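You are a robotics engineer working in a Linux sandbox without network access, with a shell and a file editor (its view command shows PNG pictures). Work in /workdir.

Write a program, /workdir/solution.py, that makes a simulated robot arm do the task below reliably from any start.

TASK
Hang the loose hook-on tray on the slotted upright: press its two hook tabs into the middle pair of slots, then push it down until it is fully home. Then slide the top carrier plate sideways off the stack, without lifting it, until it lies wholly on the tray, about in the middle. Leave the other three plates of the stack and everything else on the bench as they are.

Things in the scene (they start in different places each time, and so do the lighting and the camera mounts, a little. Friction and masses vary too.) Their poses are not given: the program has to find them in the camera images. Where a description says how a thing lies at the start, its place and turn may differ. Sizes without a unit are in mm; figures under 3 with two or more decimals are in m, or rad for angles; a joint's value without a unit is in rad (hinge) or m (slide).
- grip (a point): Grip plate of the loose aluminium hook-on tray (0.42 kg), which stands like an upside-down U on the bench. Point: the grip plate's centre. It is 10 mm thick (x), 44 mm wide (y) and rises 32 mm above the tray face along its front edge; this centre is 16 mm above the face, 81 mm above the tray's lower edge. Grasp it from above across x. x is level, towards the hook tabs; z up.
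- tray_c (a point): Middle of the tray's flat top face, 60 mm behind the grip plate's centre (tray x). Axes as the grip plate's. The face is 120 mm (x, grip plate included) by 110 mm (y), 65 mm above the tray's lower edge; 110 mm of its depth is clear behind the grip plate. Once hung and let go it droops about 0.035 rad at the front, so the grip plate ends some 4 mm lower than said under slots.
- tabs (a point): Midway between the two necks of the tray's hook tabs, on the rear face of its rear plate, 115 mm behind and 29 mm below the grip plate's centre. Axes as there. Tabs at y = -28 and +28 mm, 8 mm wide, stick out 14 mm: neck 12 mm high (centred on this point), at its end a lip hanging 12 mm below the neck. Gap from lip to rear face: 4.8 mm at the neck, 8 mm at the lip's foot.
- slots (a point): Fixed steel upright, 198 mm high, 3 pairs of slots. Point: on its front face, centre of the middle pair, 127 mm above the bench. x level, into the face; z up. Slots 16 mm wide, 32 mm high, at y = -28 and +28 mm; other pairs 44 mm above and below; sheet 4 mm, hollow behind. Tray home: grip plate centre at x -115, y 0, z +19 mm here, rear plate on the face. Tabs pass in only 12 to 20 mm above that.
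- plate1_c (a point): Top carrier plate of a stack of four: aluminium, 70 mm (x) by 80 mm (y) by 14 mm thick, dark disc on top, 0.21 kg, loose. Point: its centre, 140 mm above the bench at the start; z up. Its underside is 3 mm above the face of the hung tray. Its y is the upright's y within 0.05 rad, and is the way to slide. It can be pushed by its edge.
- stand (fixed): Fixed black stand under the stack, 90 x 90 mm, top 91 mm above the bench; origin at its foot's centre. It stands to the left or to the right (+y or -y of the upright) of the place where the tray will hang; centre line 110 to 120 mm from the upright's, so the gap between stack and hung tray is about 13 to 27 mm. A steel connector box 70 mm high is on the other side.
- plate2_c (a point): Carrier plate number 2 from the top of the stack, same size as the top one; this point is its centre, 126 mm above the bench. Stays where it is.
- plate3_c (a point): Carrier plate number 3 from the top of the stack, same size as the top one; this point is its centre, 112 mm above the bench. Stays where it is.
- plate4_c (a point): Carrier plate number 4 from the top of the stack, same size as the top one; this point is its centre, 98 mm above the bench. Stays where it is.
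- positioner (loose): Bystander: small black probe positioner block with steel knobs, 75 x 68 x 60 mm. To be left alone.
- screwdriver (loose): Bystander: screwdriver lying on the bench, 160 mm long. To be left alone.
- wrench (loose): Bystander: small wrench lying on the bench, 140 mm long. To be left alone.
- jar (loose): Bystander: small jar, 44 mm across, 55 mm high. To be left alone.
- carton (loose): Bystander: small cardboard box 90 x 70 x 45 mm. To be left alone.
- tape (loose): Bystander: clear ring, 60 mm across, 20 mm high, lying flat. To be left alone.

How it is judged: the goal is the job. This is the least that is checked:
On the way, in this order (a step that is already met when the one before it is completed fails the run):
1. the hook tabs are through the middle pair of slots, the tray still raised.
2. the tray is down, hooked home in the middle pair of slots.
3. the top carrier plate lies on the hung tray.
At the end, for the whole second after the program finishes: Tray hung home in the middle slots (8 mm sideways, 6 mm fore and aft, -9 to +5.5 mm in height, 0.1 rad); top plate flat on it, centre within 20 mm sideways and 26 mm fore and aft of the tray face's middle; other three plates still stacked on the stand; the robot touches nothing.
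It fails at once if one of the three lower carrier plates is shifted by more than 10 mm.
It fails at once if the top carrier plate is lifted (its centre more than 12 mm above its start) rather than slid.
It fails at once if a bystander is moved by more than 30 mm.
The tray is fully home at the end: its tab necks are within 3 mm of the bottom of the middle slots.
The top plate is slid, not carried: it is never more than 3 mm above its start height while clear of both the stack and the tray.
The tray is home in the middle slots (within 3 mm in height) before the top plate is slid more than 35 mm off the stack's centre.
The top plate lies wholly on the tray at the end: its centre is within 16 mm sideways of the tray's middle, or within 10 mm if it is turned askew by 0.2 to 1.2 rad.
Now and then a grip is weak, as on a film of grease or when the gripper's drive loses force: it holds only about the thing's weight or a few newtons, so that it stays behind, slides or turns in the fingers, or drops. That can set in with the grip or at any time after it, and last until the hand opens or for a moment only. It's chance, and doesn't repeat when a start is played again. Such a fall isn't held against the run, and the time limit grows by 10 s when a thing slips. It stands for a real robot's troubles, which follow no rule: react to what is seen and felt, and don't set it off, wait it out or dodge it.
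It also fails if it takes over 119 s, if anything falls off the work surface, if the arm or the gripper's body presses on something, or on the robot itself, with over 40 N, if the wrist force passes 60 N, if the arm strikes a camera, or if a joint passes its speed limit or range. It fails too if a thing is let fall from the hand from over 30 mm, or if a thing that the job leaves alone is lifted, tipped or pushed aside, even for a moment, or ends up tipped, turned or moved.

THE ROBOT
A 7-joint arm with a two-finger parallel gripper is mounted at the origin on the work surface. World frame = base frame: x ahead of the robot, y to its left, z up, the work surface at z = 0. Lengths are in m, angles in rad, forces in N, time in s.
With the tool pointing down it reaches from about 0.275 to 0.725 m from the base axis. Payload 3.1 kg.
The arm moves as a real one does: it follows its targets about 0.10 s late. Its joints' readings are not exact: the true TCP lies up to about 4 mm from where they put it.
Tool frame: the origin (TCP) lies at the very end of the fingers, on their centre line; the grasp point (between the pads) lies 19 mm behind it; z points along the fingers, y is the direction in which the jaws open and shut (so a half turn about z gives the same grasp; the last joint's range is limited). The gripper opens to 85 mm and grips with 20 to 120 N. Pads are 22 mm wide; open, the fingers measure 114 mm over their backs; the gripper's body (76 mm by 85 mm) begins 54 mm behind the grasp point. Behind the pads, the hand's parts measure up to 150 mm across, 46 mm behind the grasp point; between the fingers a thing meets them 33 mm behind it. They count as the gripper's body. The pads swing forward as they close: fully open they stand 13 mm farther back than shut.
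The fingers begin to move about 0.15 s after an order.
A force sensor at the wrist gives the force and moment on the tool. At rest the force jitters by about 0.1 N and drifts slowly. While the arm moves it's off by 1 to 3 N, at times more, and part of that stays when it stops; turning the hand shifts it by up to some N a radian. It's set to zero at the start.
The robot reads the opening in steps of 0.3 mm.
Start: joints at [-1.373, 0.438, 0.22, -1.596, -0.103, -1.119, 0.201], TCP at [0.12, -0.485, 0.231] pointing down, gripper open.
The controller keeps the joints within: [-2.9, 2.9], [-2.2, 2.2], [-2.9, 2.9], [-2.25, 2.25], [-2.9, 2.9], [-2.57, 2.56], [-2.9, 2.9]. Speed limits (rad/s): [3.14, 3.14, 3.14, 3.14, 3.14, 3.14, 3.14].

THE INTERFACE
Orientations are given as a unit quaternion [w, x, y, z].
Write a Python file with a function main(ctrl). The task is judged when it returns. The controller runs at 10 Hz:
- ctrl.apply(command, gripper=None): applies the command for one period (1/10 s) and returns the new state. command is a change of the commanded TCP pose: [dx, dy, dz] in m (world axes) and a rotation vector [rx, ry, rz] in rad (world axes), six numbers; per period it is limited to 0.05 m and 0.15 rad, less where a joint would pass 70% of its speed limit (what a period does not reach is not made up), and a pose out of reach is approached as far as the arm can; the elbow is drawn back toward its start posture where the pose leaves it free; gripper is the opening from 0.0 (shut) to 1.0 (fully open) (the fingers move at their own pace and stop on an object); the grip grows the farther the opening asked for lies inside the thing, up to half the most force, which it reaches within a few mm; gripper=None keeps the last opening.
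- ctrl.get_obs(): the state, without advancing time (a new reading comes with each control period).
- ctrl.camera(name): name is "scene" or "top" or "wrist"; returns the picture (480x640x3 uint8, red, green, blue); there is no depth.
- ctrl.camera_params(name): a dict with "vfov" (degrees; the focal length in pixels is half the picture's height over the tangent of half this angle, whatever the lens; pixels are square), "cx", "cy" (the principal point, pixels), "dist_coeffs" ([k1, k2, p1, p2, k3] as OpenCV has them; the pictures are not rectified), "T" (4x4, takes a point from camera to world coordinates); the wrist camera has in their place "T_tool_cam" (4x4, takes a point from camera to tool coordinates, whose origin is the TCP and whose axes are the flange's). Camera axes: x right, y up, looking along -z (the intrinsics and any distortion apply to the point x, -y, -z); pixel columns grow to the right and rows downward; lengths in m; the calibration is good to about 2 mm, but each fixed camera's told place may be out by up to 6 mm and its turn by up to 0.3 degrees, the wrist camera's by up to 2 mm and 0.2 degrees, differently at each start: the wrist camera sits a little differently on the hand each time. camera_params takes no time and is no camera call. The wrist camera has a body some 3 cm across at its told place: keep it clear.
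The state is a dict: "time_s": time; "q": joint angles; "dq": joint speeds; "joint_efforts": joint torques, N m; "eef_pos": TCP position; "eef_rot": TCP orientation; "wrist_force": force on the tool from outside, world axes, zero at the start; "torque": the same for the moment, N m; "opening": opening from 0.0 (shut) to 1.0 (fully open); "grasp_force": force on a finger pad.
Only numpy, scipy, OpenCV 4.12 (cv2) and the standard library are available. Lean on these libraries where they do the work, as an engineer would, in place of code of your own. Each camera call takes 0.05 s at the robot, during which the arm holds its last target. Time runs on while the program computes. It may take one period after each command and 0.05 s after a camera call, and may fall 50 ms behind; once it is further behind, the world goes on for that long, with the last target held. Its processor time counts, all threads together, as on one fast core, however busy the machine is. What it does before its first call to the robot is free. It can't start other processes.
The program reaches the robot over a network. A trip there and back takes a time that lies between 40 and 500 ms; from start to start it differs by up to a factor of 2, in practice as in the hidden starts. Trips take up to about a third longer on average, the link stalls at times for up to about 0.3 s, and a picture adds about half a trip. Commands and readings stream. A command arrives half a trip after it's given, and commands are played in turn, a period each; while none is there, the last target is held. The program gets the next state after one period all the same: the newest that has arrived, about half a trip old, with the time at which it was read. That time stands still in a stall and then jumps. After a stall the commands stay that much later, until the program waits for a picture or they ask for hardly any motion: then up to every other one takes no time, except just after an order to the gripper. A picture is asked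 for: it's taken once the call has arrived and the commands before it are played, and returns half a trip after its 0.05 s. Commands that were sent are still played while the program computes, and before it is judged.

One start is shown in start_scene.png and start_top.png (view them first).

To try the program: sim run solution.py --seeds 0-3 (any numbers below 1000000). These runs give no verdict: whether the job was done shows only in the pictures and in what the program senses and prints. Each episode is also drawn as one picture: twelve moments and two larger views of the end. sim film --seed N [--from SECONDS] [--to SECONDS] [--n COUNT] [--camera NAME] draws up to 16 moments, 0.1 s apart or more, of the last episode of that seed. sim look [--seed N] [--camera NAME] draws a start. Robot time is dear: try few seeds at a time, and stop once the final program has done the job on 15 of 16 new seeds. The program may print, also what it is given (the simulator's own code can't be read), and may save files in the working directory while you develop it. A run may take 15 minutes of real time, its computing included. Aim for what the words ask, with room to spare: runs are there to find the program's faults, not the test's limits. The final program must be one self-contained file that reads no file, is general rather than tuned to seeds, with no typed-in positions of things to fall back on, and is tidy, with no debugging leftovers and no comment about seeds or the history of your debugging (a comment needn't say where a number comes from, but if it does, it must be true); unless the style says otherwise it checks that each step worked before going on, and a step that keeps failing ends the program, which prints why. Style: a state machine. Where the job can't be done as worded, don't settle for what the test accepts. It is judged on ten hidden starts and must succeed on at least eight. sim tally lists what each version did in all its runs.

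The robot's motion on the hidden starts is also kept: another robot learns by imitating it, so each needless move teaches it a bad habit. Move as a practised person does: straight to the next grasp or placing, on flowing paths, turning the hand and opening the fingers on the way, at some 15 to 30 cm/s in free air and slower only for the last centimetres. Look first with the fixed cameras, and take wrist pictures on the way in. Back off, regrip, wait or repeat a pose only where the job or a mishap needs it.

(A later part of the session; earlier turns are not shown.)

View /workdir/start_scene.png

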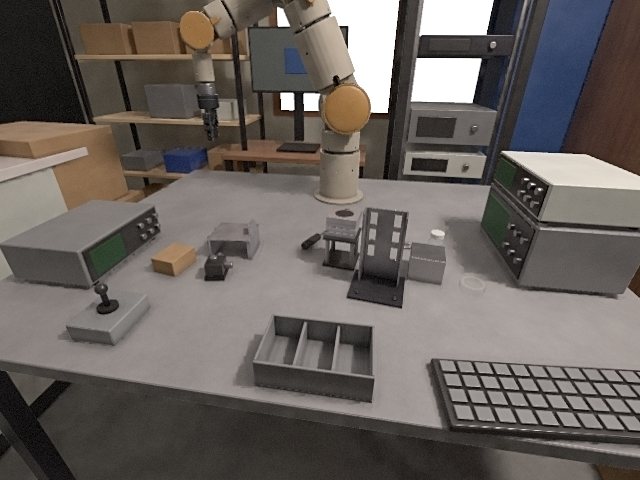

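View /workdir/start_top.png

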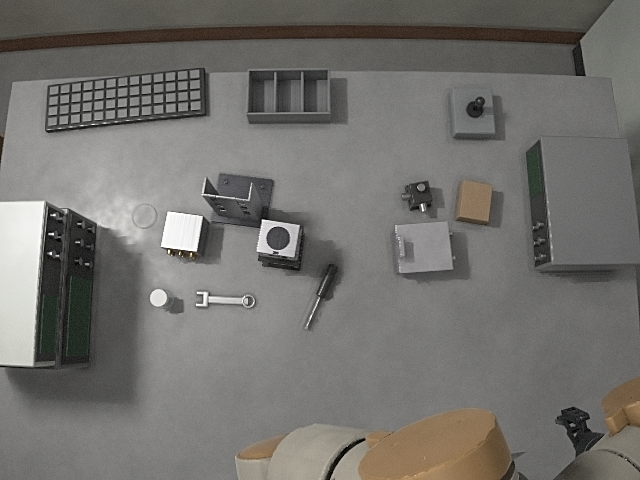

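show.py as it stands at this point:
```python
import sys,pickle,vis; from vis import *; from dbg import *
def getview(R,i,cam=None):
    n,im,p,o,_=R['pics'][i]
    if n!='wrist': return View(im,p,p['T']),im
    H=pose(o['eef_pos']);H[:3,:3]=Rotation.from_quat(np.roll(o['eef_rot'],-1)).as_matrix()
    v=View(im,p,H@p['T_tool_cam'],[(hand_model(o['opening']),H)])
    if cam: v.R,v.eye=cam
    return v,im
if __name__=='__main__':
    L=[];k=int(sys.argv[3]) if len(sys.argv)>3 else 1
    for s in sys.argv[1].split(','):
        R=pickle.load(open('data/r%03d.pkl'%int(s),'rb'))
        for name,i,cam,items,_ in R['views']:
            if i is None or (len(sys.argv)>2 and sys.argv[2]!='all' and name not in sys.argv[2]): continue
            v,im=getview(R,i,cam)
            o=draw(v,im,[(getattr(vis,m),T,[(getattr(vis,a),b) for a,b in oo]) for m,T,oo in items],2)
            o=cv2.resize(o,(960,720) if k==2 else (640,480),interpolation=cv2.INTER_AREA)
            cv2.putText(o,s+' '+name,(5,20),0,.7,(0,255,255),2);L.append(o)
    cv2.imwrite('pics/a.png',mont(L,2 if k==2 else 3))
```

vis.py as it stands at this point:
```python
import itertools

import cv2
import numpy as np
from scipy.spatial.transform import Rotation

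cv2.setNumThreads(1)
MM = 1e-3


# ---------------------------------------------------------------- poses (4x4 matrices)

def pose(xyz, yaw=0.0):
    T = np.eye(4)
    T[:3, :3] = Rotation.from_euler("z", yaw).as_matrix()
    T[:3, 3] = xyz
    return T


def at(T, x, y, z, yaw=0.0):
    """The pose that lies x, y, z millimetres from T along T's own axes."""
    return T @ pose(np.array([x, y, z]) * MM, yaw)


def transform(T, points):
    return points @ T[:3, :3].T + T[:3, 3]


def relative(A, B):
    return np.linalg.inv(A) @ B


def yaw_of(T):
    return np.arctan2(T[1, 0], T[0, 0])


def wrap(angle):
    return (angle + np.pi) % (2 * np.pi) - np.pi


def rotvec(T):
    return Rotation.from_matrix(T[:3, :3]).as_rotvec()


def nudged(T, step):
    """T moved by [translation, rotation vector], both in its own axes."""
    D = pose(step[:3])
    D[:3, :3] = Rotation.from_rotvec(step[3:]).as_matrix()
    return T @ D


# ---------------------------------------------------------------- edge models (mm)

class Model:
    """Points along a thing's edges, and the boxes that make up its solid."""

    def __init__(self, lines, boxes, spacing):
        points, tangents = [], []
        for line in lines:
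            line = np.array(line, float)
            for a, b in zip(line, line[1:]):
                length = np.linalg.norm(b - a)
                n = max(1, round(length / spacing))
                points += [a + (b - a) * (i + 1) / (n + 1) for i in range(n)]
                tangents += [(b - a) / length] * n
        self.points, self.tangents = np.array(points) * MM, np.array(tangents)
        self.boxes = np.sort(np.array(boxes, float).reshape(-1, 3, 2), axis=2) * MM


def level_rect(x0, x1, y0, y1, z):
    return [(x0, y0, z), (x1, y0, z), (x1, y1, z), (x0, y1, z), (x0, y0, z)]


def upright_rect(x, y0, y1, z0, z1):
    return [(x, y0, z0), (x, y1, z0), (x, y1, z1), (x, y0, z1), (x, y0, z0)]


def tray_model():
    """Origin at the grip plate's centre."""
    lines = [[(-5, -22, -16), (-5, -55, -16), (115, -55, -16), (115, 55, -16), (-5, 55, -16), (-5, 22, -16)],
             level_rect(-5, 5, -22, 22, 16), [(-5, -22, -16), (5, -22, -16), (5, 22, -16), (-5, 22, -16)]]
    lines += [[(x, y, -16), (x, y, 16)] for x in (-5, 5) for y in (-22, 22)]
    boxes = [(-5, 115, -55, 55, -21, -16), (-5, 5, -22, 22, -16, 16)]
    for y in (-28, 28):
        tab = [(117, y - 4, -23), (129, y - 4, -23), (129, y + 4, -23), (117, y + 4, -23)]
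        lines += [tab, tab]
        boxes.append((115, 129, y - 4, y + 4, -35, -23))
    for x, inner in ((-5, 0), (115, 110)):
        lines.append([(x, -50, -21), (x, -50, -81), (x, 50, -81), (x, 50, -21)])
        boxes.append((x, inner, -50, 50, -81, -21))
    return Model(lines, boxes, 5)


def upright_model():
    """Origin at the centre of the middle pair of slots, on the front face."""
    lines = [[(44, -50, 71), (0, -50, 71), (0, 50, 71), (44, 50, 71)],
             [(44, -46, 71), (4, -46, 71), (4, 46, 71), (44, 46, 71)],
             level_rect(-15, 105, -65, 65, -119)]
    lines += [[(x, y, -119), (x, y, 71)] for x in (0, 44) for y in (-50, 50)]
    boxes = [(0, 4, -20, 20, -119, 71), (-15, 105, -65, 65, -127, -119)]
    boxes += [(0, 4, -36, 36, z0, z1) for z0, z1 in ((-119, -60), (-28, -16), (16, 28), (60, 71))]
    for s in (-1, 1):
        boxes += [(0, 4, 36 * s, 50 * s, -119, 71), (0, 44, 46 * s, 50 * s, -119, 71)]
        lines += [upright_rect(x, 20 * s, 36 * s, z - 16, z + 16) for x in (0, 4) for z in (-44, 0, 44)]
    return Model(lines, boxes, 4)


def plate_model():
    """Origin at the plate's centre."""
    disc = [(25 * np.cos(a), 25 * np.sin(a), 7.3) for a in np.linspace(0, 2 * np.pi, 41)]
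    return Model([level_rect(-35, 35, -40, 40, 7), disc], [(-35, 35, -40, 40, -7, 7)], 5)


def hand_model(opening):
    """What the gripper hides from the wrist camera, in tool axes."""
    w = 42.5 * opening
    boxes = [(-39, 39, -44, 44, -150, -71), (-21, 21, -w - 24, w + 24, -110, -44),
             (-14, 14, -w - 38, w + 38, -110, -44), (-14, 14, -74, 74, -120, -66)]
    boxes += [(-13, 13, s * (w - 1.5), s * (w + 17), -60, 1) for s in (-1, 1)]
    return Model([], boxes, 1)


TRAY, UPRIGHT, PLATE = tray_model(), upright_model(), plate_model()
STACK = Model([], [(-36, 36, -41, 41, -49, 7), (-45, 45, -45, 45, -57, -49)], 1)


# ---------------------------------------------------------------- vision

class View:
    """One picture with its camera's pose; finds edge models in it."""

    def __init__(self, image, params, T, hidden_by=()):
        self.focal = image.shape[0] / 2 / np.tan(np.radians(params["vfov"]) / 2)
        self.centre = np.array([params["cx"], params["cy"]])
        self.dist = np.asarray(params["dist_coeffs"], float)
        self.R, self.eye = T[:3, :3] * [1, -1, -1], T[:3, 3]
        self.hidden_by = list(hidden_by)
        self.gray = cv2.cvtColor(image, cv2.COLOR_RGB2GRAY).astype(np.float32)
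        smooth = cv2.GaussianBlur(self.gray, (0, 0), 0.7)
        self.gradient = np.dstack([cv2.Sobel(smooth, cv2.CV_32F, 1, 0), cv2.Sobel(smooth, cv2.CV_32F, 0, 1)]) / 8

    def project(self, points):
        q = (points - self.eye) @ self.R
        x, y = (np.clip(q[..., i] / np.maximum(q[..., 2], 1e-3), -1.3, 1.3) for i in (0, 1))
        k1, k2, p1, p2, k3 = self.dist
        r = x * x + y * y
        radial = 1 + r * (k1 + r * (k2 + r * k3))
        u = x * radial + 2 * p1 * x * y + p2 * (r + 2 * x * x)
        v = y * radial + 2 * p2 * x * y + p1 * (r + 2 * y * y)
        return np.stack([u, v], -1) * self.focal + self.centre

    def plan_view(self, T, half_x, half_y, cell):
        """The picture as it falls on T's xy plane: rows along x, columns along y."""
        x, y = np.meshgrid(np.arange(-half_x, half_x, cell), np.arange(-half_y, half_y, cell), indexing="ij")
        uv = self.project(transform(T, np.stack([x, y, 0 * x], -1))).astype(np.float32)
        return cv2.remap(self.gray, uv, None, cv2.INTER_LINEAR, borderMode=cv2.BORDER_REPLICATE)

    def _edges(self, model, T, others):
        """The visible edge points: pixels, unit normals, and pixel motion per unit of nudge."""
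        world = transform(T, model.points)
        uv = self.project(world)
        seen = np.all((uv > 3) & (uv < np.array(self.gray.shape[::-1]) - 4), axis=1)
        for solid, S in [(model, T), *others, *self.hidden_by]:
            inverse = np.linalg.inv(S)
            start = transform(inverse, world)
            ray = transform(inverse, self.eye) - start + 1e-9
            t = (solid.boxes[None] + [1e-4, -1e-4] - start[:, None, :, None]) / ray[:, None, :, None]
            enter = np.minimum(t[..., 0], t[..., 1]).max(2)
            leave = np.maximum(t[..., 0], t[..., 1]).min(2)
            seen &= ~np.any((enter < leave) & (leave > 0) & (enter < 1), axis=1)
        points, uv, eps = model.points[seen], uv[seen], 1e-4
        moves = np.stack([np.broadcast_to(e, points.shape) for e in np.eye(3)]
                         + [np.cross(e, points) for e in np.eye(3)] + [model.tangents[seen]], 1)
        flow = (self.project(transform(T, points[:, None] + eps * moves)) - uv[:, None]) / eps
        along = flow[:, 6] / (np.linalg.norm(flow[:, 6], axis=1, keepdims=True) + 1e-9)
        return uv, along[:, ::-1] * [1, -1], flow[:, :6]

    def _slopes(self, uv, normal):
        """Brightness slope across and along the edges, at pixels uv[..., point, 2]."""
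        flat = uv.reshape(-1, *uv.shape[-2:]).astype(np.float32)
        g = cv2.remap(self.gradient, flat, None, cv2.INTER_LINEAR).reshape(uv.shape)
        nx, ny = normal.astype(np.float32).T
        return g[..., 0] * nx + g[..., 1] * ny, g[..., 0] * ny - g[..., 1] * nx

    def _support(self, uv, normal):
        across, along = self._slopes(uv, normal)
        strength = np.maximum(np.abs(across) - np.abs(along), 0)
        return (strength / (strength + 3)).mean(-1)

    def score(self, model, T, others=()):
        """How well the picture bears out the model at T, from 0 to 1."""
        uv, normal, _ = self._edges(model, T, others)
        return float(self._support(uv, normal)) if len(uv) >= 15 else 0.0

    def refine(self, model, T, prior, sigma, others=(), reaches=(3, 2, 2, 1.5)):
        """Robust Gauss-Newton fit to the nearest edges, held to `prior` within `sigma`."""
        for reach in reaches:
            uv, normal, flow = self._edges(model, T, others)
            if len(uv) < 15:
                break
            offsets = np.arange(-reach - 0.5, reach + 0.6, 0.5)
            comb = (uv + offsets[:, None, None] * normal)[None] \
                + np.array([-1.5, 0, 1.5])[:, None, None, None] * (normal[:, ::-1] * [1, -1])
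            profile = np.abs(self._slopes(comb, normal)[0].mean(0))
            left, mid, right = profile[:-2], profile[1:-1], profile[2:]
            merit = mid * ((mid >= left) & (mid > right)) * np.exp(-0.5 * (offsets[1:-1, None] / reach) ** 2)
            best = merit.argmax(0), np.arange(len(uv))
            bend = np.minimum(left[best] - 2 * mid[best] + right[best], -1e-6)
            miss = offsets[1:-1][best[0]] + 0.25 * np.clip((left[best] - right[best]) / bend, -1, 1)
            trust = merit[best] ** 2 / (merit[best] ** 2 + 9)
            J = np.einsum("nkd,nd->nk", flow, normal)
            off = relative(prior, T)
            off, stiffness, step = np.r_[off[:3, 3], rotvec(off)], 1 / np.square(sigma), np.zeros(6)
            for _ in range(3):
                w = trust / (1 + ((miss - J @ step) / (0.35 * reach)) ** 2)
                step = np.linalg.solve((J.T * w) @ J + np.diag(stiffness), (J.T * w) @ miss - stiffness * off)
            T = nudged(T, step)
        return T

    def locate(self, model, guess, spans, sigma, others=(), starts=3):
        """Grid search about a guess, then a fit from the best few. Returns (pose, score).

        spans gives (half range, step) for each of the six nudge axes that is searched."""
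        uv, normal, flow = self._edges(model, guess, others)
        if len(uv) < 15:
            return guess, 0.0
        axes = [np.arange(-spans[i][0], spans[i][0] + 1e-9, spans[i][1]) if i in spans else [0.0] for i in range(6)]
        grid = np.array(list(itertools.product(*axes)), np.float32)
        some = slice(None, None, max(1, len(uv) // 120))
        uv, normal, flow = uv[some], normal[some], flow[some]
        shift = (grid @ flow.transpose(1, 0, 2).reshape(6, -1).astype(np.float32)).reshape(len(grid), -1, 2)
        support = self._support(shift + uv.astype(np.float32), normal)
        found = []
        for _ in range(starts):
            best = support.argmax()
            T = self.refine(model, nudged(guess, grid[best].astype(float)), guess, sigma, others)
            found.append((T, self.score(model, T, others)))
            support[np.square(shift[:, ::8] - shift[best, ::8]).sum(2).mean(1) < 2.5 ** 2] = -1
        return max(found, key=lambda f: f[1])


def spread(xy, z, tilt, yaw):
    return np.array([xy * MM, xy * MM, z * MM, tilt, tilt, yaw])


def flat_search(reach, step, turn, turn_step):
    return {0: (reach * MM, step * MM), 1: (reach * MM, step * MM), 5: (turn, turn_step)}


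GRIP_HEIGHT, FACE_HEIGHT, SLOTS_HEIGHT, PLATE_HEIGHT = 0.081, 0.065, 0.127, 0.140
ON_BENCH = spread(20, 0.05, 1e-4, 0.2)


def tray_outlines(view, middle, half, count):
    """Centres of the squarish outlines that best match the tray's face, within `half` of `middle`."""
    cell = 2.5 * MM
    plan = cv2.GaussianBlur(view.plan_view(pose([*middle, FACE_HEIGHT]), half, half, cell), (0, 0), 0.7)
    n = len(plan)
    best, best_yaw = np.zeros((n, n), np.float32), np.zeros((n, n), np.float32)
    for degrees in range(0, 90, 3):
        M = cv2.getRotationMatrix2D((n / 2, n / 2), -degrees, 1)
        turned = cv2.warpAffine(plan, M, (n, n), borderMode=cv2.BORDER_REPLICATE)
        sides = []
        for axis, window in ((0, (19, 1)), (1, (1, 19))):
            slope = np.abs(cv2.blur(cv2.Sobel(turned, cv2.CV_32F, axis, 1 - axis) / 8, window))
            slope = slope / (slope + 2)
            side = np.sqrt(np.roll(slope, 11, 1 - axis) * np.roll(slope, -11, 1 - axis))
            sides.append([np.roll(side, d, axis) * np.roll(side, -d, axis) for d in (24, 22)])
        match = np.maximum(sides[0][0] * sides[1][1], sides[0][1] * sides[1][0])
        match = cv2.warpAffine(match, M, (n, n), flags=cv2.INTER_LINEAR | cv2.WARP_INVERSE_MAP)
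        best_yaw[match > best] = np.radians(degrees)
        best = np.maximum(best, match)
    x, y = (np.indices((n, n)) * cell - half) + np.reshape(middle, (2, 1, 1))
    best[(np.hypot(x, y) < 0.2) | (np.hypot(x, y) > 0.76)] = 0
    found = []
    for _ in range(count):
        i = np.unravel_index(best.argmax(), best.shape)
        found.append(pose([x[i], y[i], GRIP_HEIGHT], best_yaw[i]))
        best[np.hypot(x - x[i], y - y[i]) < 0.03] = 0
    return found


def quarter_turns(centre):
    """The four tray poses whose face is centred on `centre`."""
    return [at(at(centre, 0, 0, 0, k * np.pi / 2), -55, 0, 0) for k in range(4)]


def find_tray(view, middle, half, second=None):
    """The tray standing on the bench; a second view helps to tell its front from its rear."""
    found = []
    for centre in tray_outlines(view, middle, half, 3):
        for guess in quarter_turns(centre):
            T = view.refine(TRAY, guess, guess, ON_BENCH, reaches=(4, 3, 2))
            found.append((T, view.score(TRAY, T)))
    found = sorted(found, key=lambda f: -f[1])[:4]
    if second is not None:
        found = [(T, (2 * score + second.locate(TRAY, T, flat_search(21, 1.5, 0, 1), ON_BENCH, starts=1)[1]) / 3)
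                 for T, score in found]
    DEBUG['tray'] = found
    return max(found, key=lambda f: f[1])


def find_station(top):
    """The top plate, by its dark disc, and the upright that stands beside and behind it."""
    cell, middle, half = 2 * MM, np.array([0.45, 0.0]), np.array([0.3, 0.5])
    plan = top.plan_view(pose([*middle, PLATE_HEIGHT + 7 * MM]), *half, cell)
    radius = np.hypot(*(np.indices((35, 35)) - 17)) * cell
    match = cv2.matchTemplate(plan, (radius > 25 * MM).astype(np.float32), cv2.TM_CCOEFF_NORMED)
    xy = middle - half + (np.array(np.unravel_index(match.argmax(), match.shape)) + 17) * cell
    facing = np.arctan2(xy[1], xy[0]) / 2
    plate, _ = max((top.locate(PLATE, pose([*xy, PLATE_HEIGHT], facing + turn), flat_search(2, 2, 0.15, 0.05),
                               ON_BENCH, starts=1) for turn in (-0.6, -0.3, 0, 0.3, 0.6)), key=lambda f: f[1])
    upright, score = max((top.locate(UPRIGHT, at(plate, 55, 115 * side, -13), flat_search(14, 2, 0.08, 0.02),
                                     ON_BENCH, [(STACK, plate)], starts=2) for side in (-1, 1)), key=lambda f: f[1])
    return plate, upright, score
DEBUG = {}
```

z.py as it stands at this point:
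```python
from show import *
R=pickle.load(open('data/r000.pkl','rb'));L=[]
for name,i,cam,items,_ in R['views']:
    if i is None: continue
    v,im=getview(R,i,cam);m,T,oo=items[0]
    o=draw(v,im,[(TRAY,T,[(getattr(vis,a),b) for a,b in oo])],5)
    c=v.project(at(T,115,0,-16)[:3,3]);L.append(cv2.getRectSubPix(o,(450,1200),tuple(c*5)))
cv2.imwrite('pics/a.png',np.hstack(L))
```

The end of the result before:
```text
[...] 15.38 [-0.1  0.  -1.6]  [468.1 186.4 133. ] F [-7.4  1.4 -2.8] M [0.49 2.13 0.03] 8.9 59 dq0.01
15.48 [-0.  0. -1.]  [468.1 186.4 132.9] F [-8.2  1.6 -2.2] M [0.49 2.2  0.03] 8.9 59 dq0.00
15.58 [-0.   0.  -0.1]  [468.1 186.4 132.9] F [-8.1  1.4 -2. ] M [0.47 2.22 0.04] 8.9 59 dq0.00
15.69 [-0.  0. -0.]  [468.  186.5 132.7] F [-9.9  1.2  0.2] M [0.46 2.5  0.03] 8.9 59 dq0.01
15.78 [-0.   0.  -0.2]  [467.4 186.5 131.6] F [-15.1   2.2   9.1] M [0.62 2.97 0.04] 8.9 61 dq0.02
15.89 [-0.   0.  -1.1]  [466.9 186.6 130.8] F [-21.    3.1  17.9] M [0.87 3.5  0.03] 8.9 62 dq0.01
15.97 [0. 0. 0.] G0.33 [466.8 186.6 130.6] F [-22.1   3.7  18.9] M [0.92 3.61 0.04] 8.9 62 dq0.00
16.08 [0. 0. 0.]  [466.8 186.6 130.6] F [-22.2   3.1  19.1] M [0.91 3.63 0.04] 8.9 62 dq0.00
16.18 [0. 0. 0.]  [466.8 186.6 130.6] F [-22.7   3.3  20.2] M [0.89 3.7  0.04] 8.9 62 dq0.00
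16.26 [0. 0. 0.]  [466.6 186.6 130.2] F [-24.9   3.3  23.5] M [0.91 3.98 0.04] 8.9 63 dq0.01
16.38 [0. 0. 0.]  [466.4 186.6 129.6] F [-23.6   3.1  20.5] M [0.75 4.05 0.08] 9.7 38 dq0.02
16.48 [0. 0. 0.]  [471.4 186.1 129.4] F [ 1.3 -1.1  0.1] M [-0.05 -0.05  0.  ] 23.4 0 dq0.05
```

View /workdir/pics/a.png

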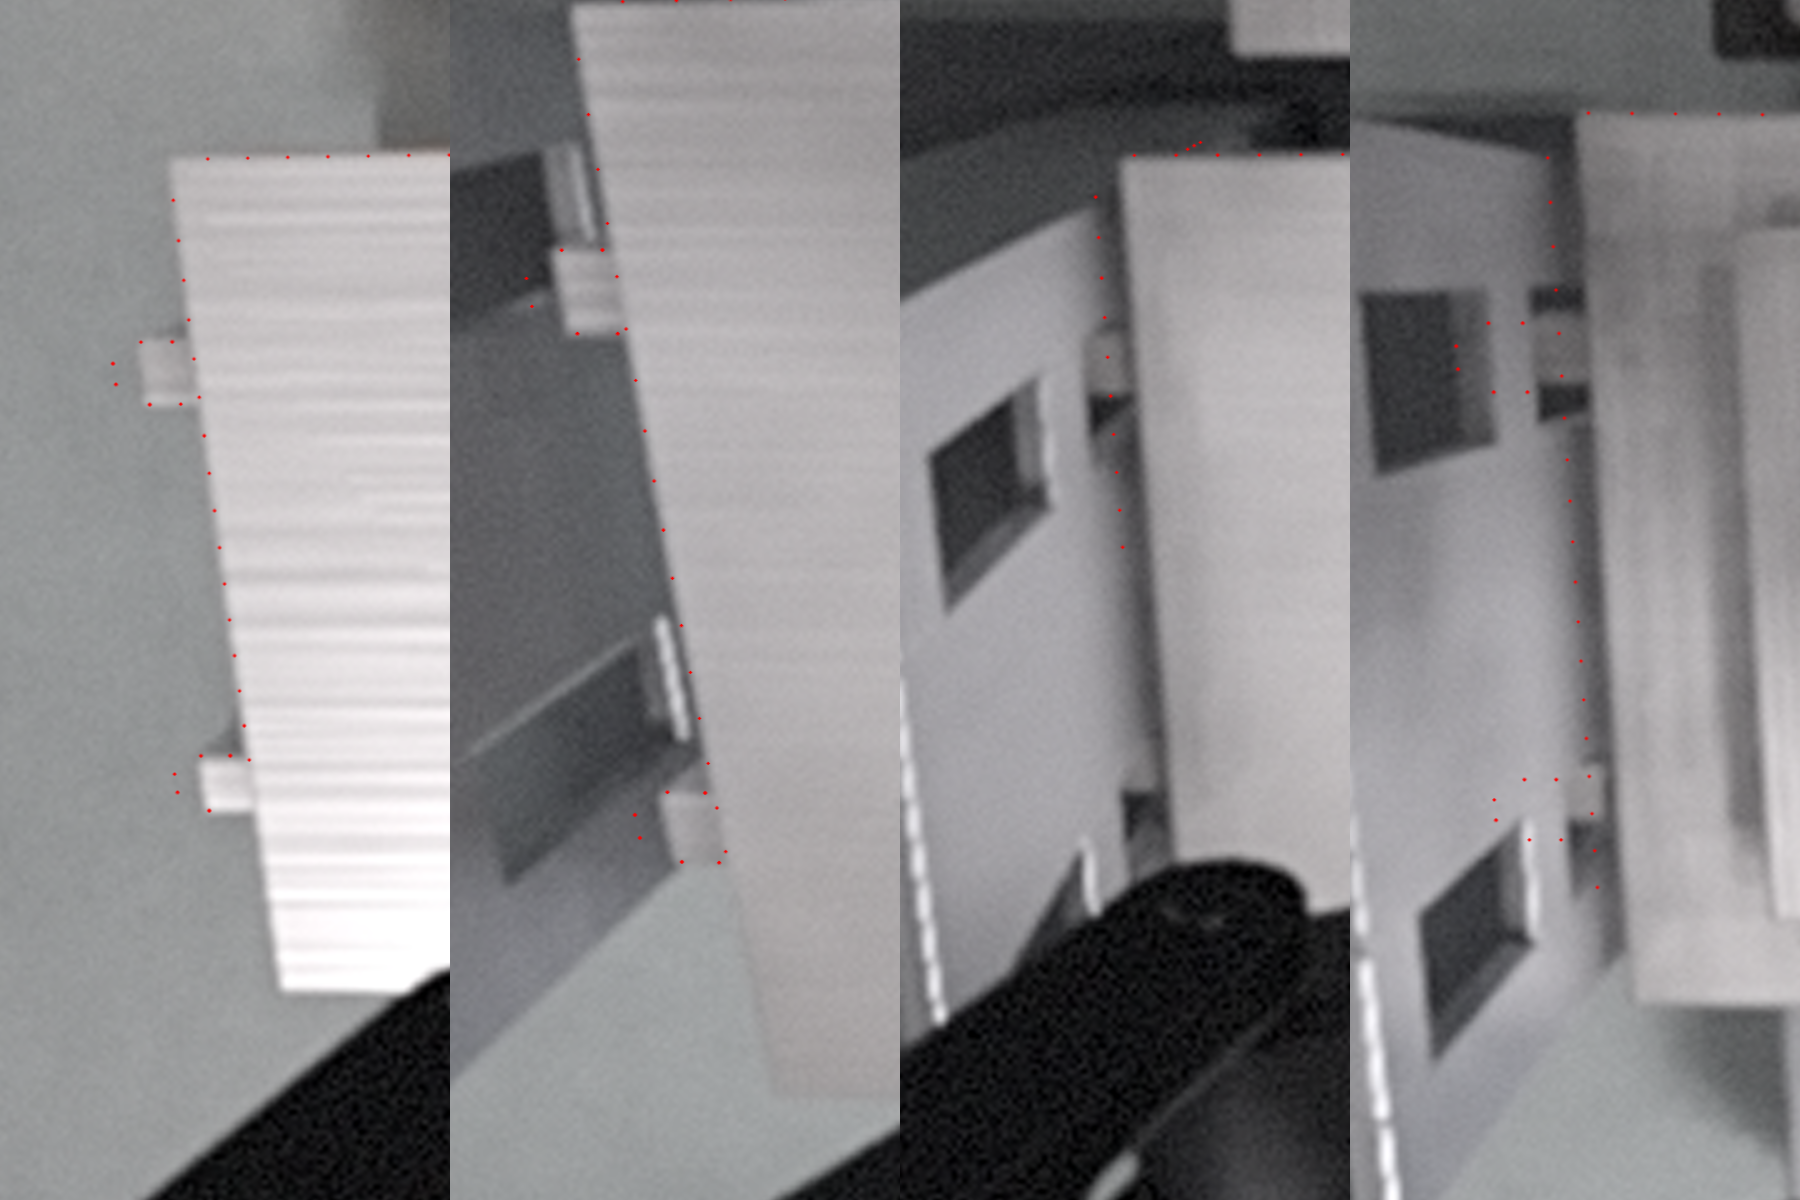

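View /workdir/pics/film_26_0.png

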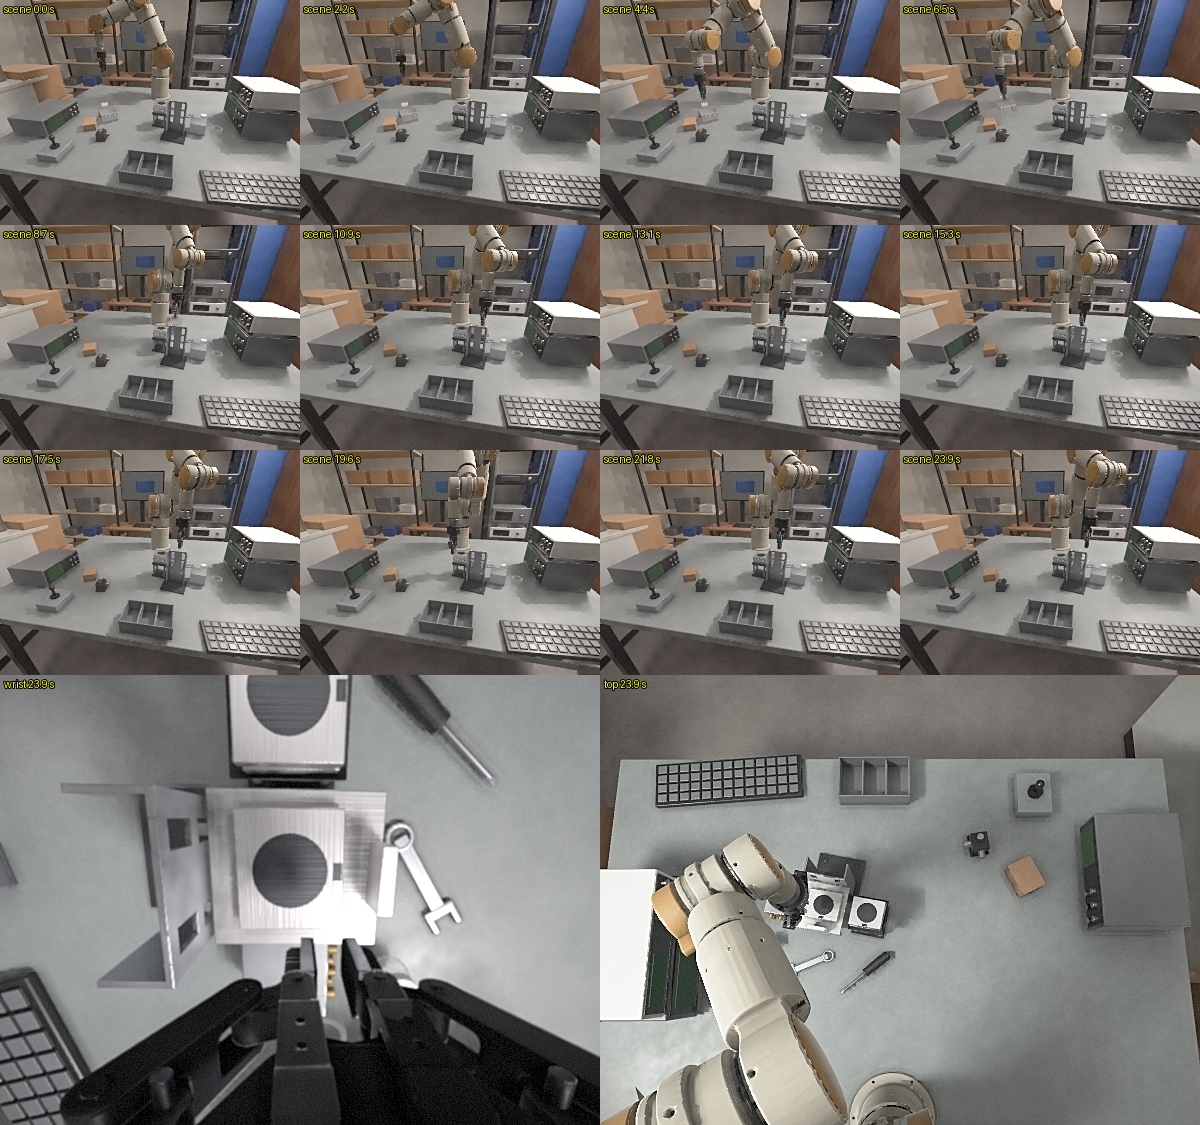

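```bash
cd /workdir; python3 - <<'E'
import re
s=open('vis.py').read()
a=s.index('def hand_model');b=s.index('TRAY, UPRIGHT, PLATE =')
s=s[:a]+'''def hand_model(opening):
    """What the gripper hides from the wrist camera, in tool axes."""
    w = 42.5 * opening
    tip = -13 * opening ** 3
    boxes = [(-39, 39, -44, 44, -150, -86)]
    for s in (-1, 1):
        boxes += [(-12, 12, s * (w - 1), s * (w + 8), tip - 40, tip + 1),
                  (-8, 8, s * w, s * (w + 16), tip - 50, tip - 4), (-8, 8, s * w, s * (w + 30), tip - 60, tip - 40)]
        for half, a, b in ((21, (w + 7, tip - 44), (13, -101)), (13, (w + 26, tip - 51), (58, tip - 92))):
            boxes += [(-half, half, s * (y - 7), s * (y + 7), z - 7, z + 7) for y, z in np.linspace(a, b, 6)]
    return Model([], boxes, 1)


'''+s[b:]
s=s.replace("tab = [(117, y - 4, -23), (129, y - 4, -23), (129, y + 4, -23), (117, y + 4, -23)]","tab = [(118, y - 4, -23), (126, y - 4, -23), (126, y + 4, -23), (118, y + 4, -23)]")
s=s.replace("    return Model(lines, boxes, 5)","    return Model(lines, boxes, 4)")
open('vis.py','w').write(s)
E
cat > z.py <<'E'
from show import *
np.set_printoptions(suppress=True,precision=4)
R=pickle.load(open('data/r000.pkl','rb'));L=[]
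f=lambda T:((T[:3,3]*1e3).round(1),rotvec(T).round(3))
for name,i,cam,items,_ in R['views']:
    if i is None: continue
    v,im=getview(R,i,cam);m,T,oo=items[0];oo=[(getattr(vis,a),b) for a,b in oo]
    if name=='inspect': U=items[1][1]
    G=T
    if name in('inspect','verify'): G=at(nudged(at(U,0,0,-62),np.array([0,0,0,0,-.035,0])),-115,0,81); oo=oo+[(UPRIGHT,U)]
    T2,s=v.locate(TRAY,G,{0:(.002,.002),1:(.004,.002),2:(.004,.002),4:(.02,.02)},spread(5,8,.03,.03),oo)
    print(name,s,f(relative(T,T2)))
    if name in('inspect','verify'): print('  tabs',f(relative(U,at(T2,115,0,-29))))
    if name=='verify': print('  plate',f(relative(at(T2,60,0,-9),items[1][1])))
    o=draw(v,im,[(TRAY,T2,oo)],2)
    # mask
    H=v.hidden_by[0][1]
    for b in v.hidden_by[0][0].boxes:
        P=np.array(list(itertools.product(*b)));h=cv2.convexHull((v.project(transform(H,P))*2).astype(np.int32));cv2.polylines(o,[h],True,(0,255,0),1)
    L.append(cv2.resize(o,(960,720),interpolation=cv2.INTER_AREA))
cv2.imwrite('pics/a.png',mont(L,2))
E
python3 z.py
```

View /workdir/pics/a.png

```text
approach 0.7402673959732056 (array([ 0.1, -0.2,  0.6]), array([0.008, 0.005, 0.   ]))
align 0.7059292197227478 (array([ 0.1, -0. ,  0. ]), array([0.001, 0.001, 0.001]))
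inspect 0.7889068722724915 (array([-1.6,  1.3, -5.4]), array([-0.014,  0.012, -0.   ]))
  tabs (array([-2.6, -0.8, -8.7]), array([-0.007, -0.032, -0.015]))
verify 0.7651317715644836 (array([-1.9,  0.5, -5.8]), array([-0.006,  0.002, -0.006]))
  tabs (array([-1.8, -0.8, -7.5]), array([-0.008, -0.047, -0.018]))
  plate (array([-0. , -2.8, -0.9]), array([0.014, 0.003, 0.018]))
```

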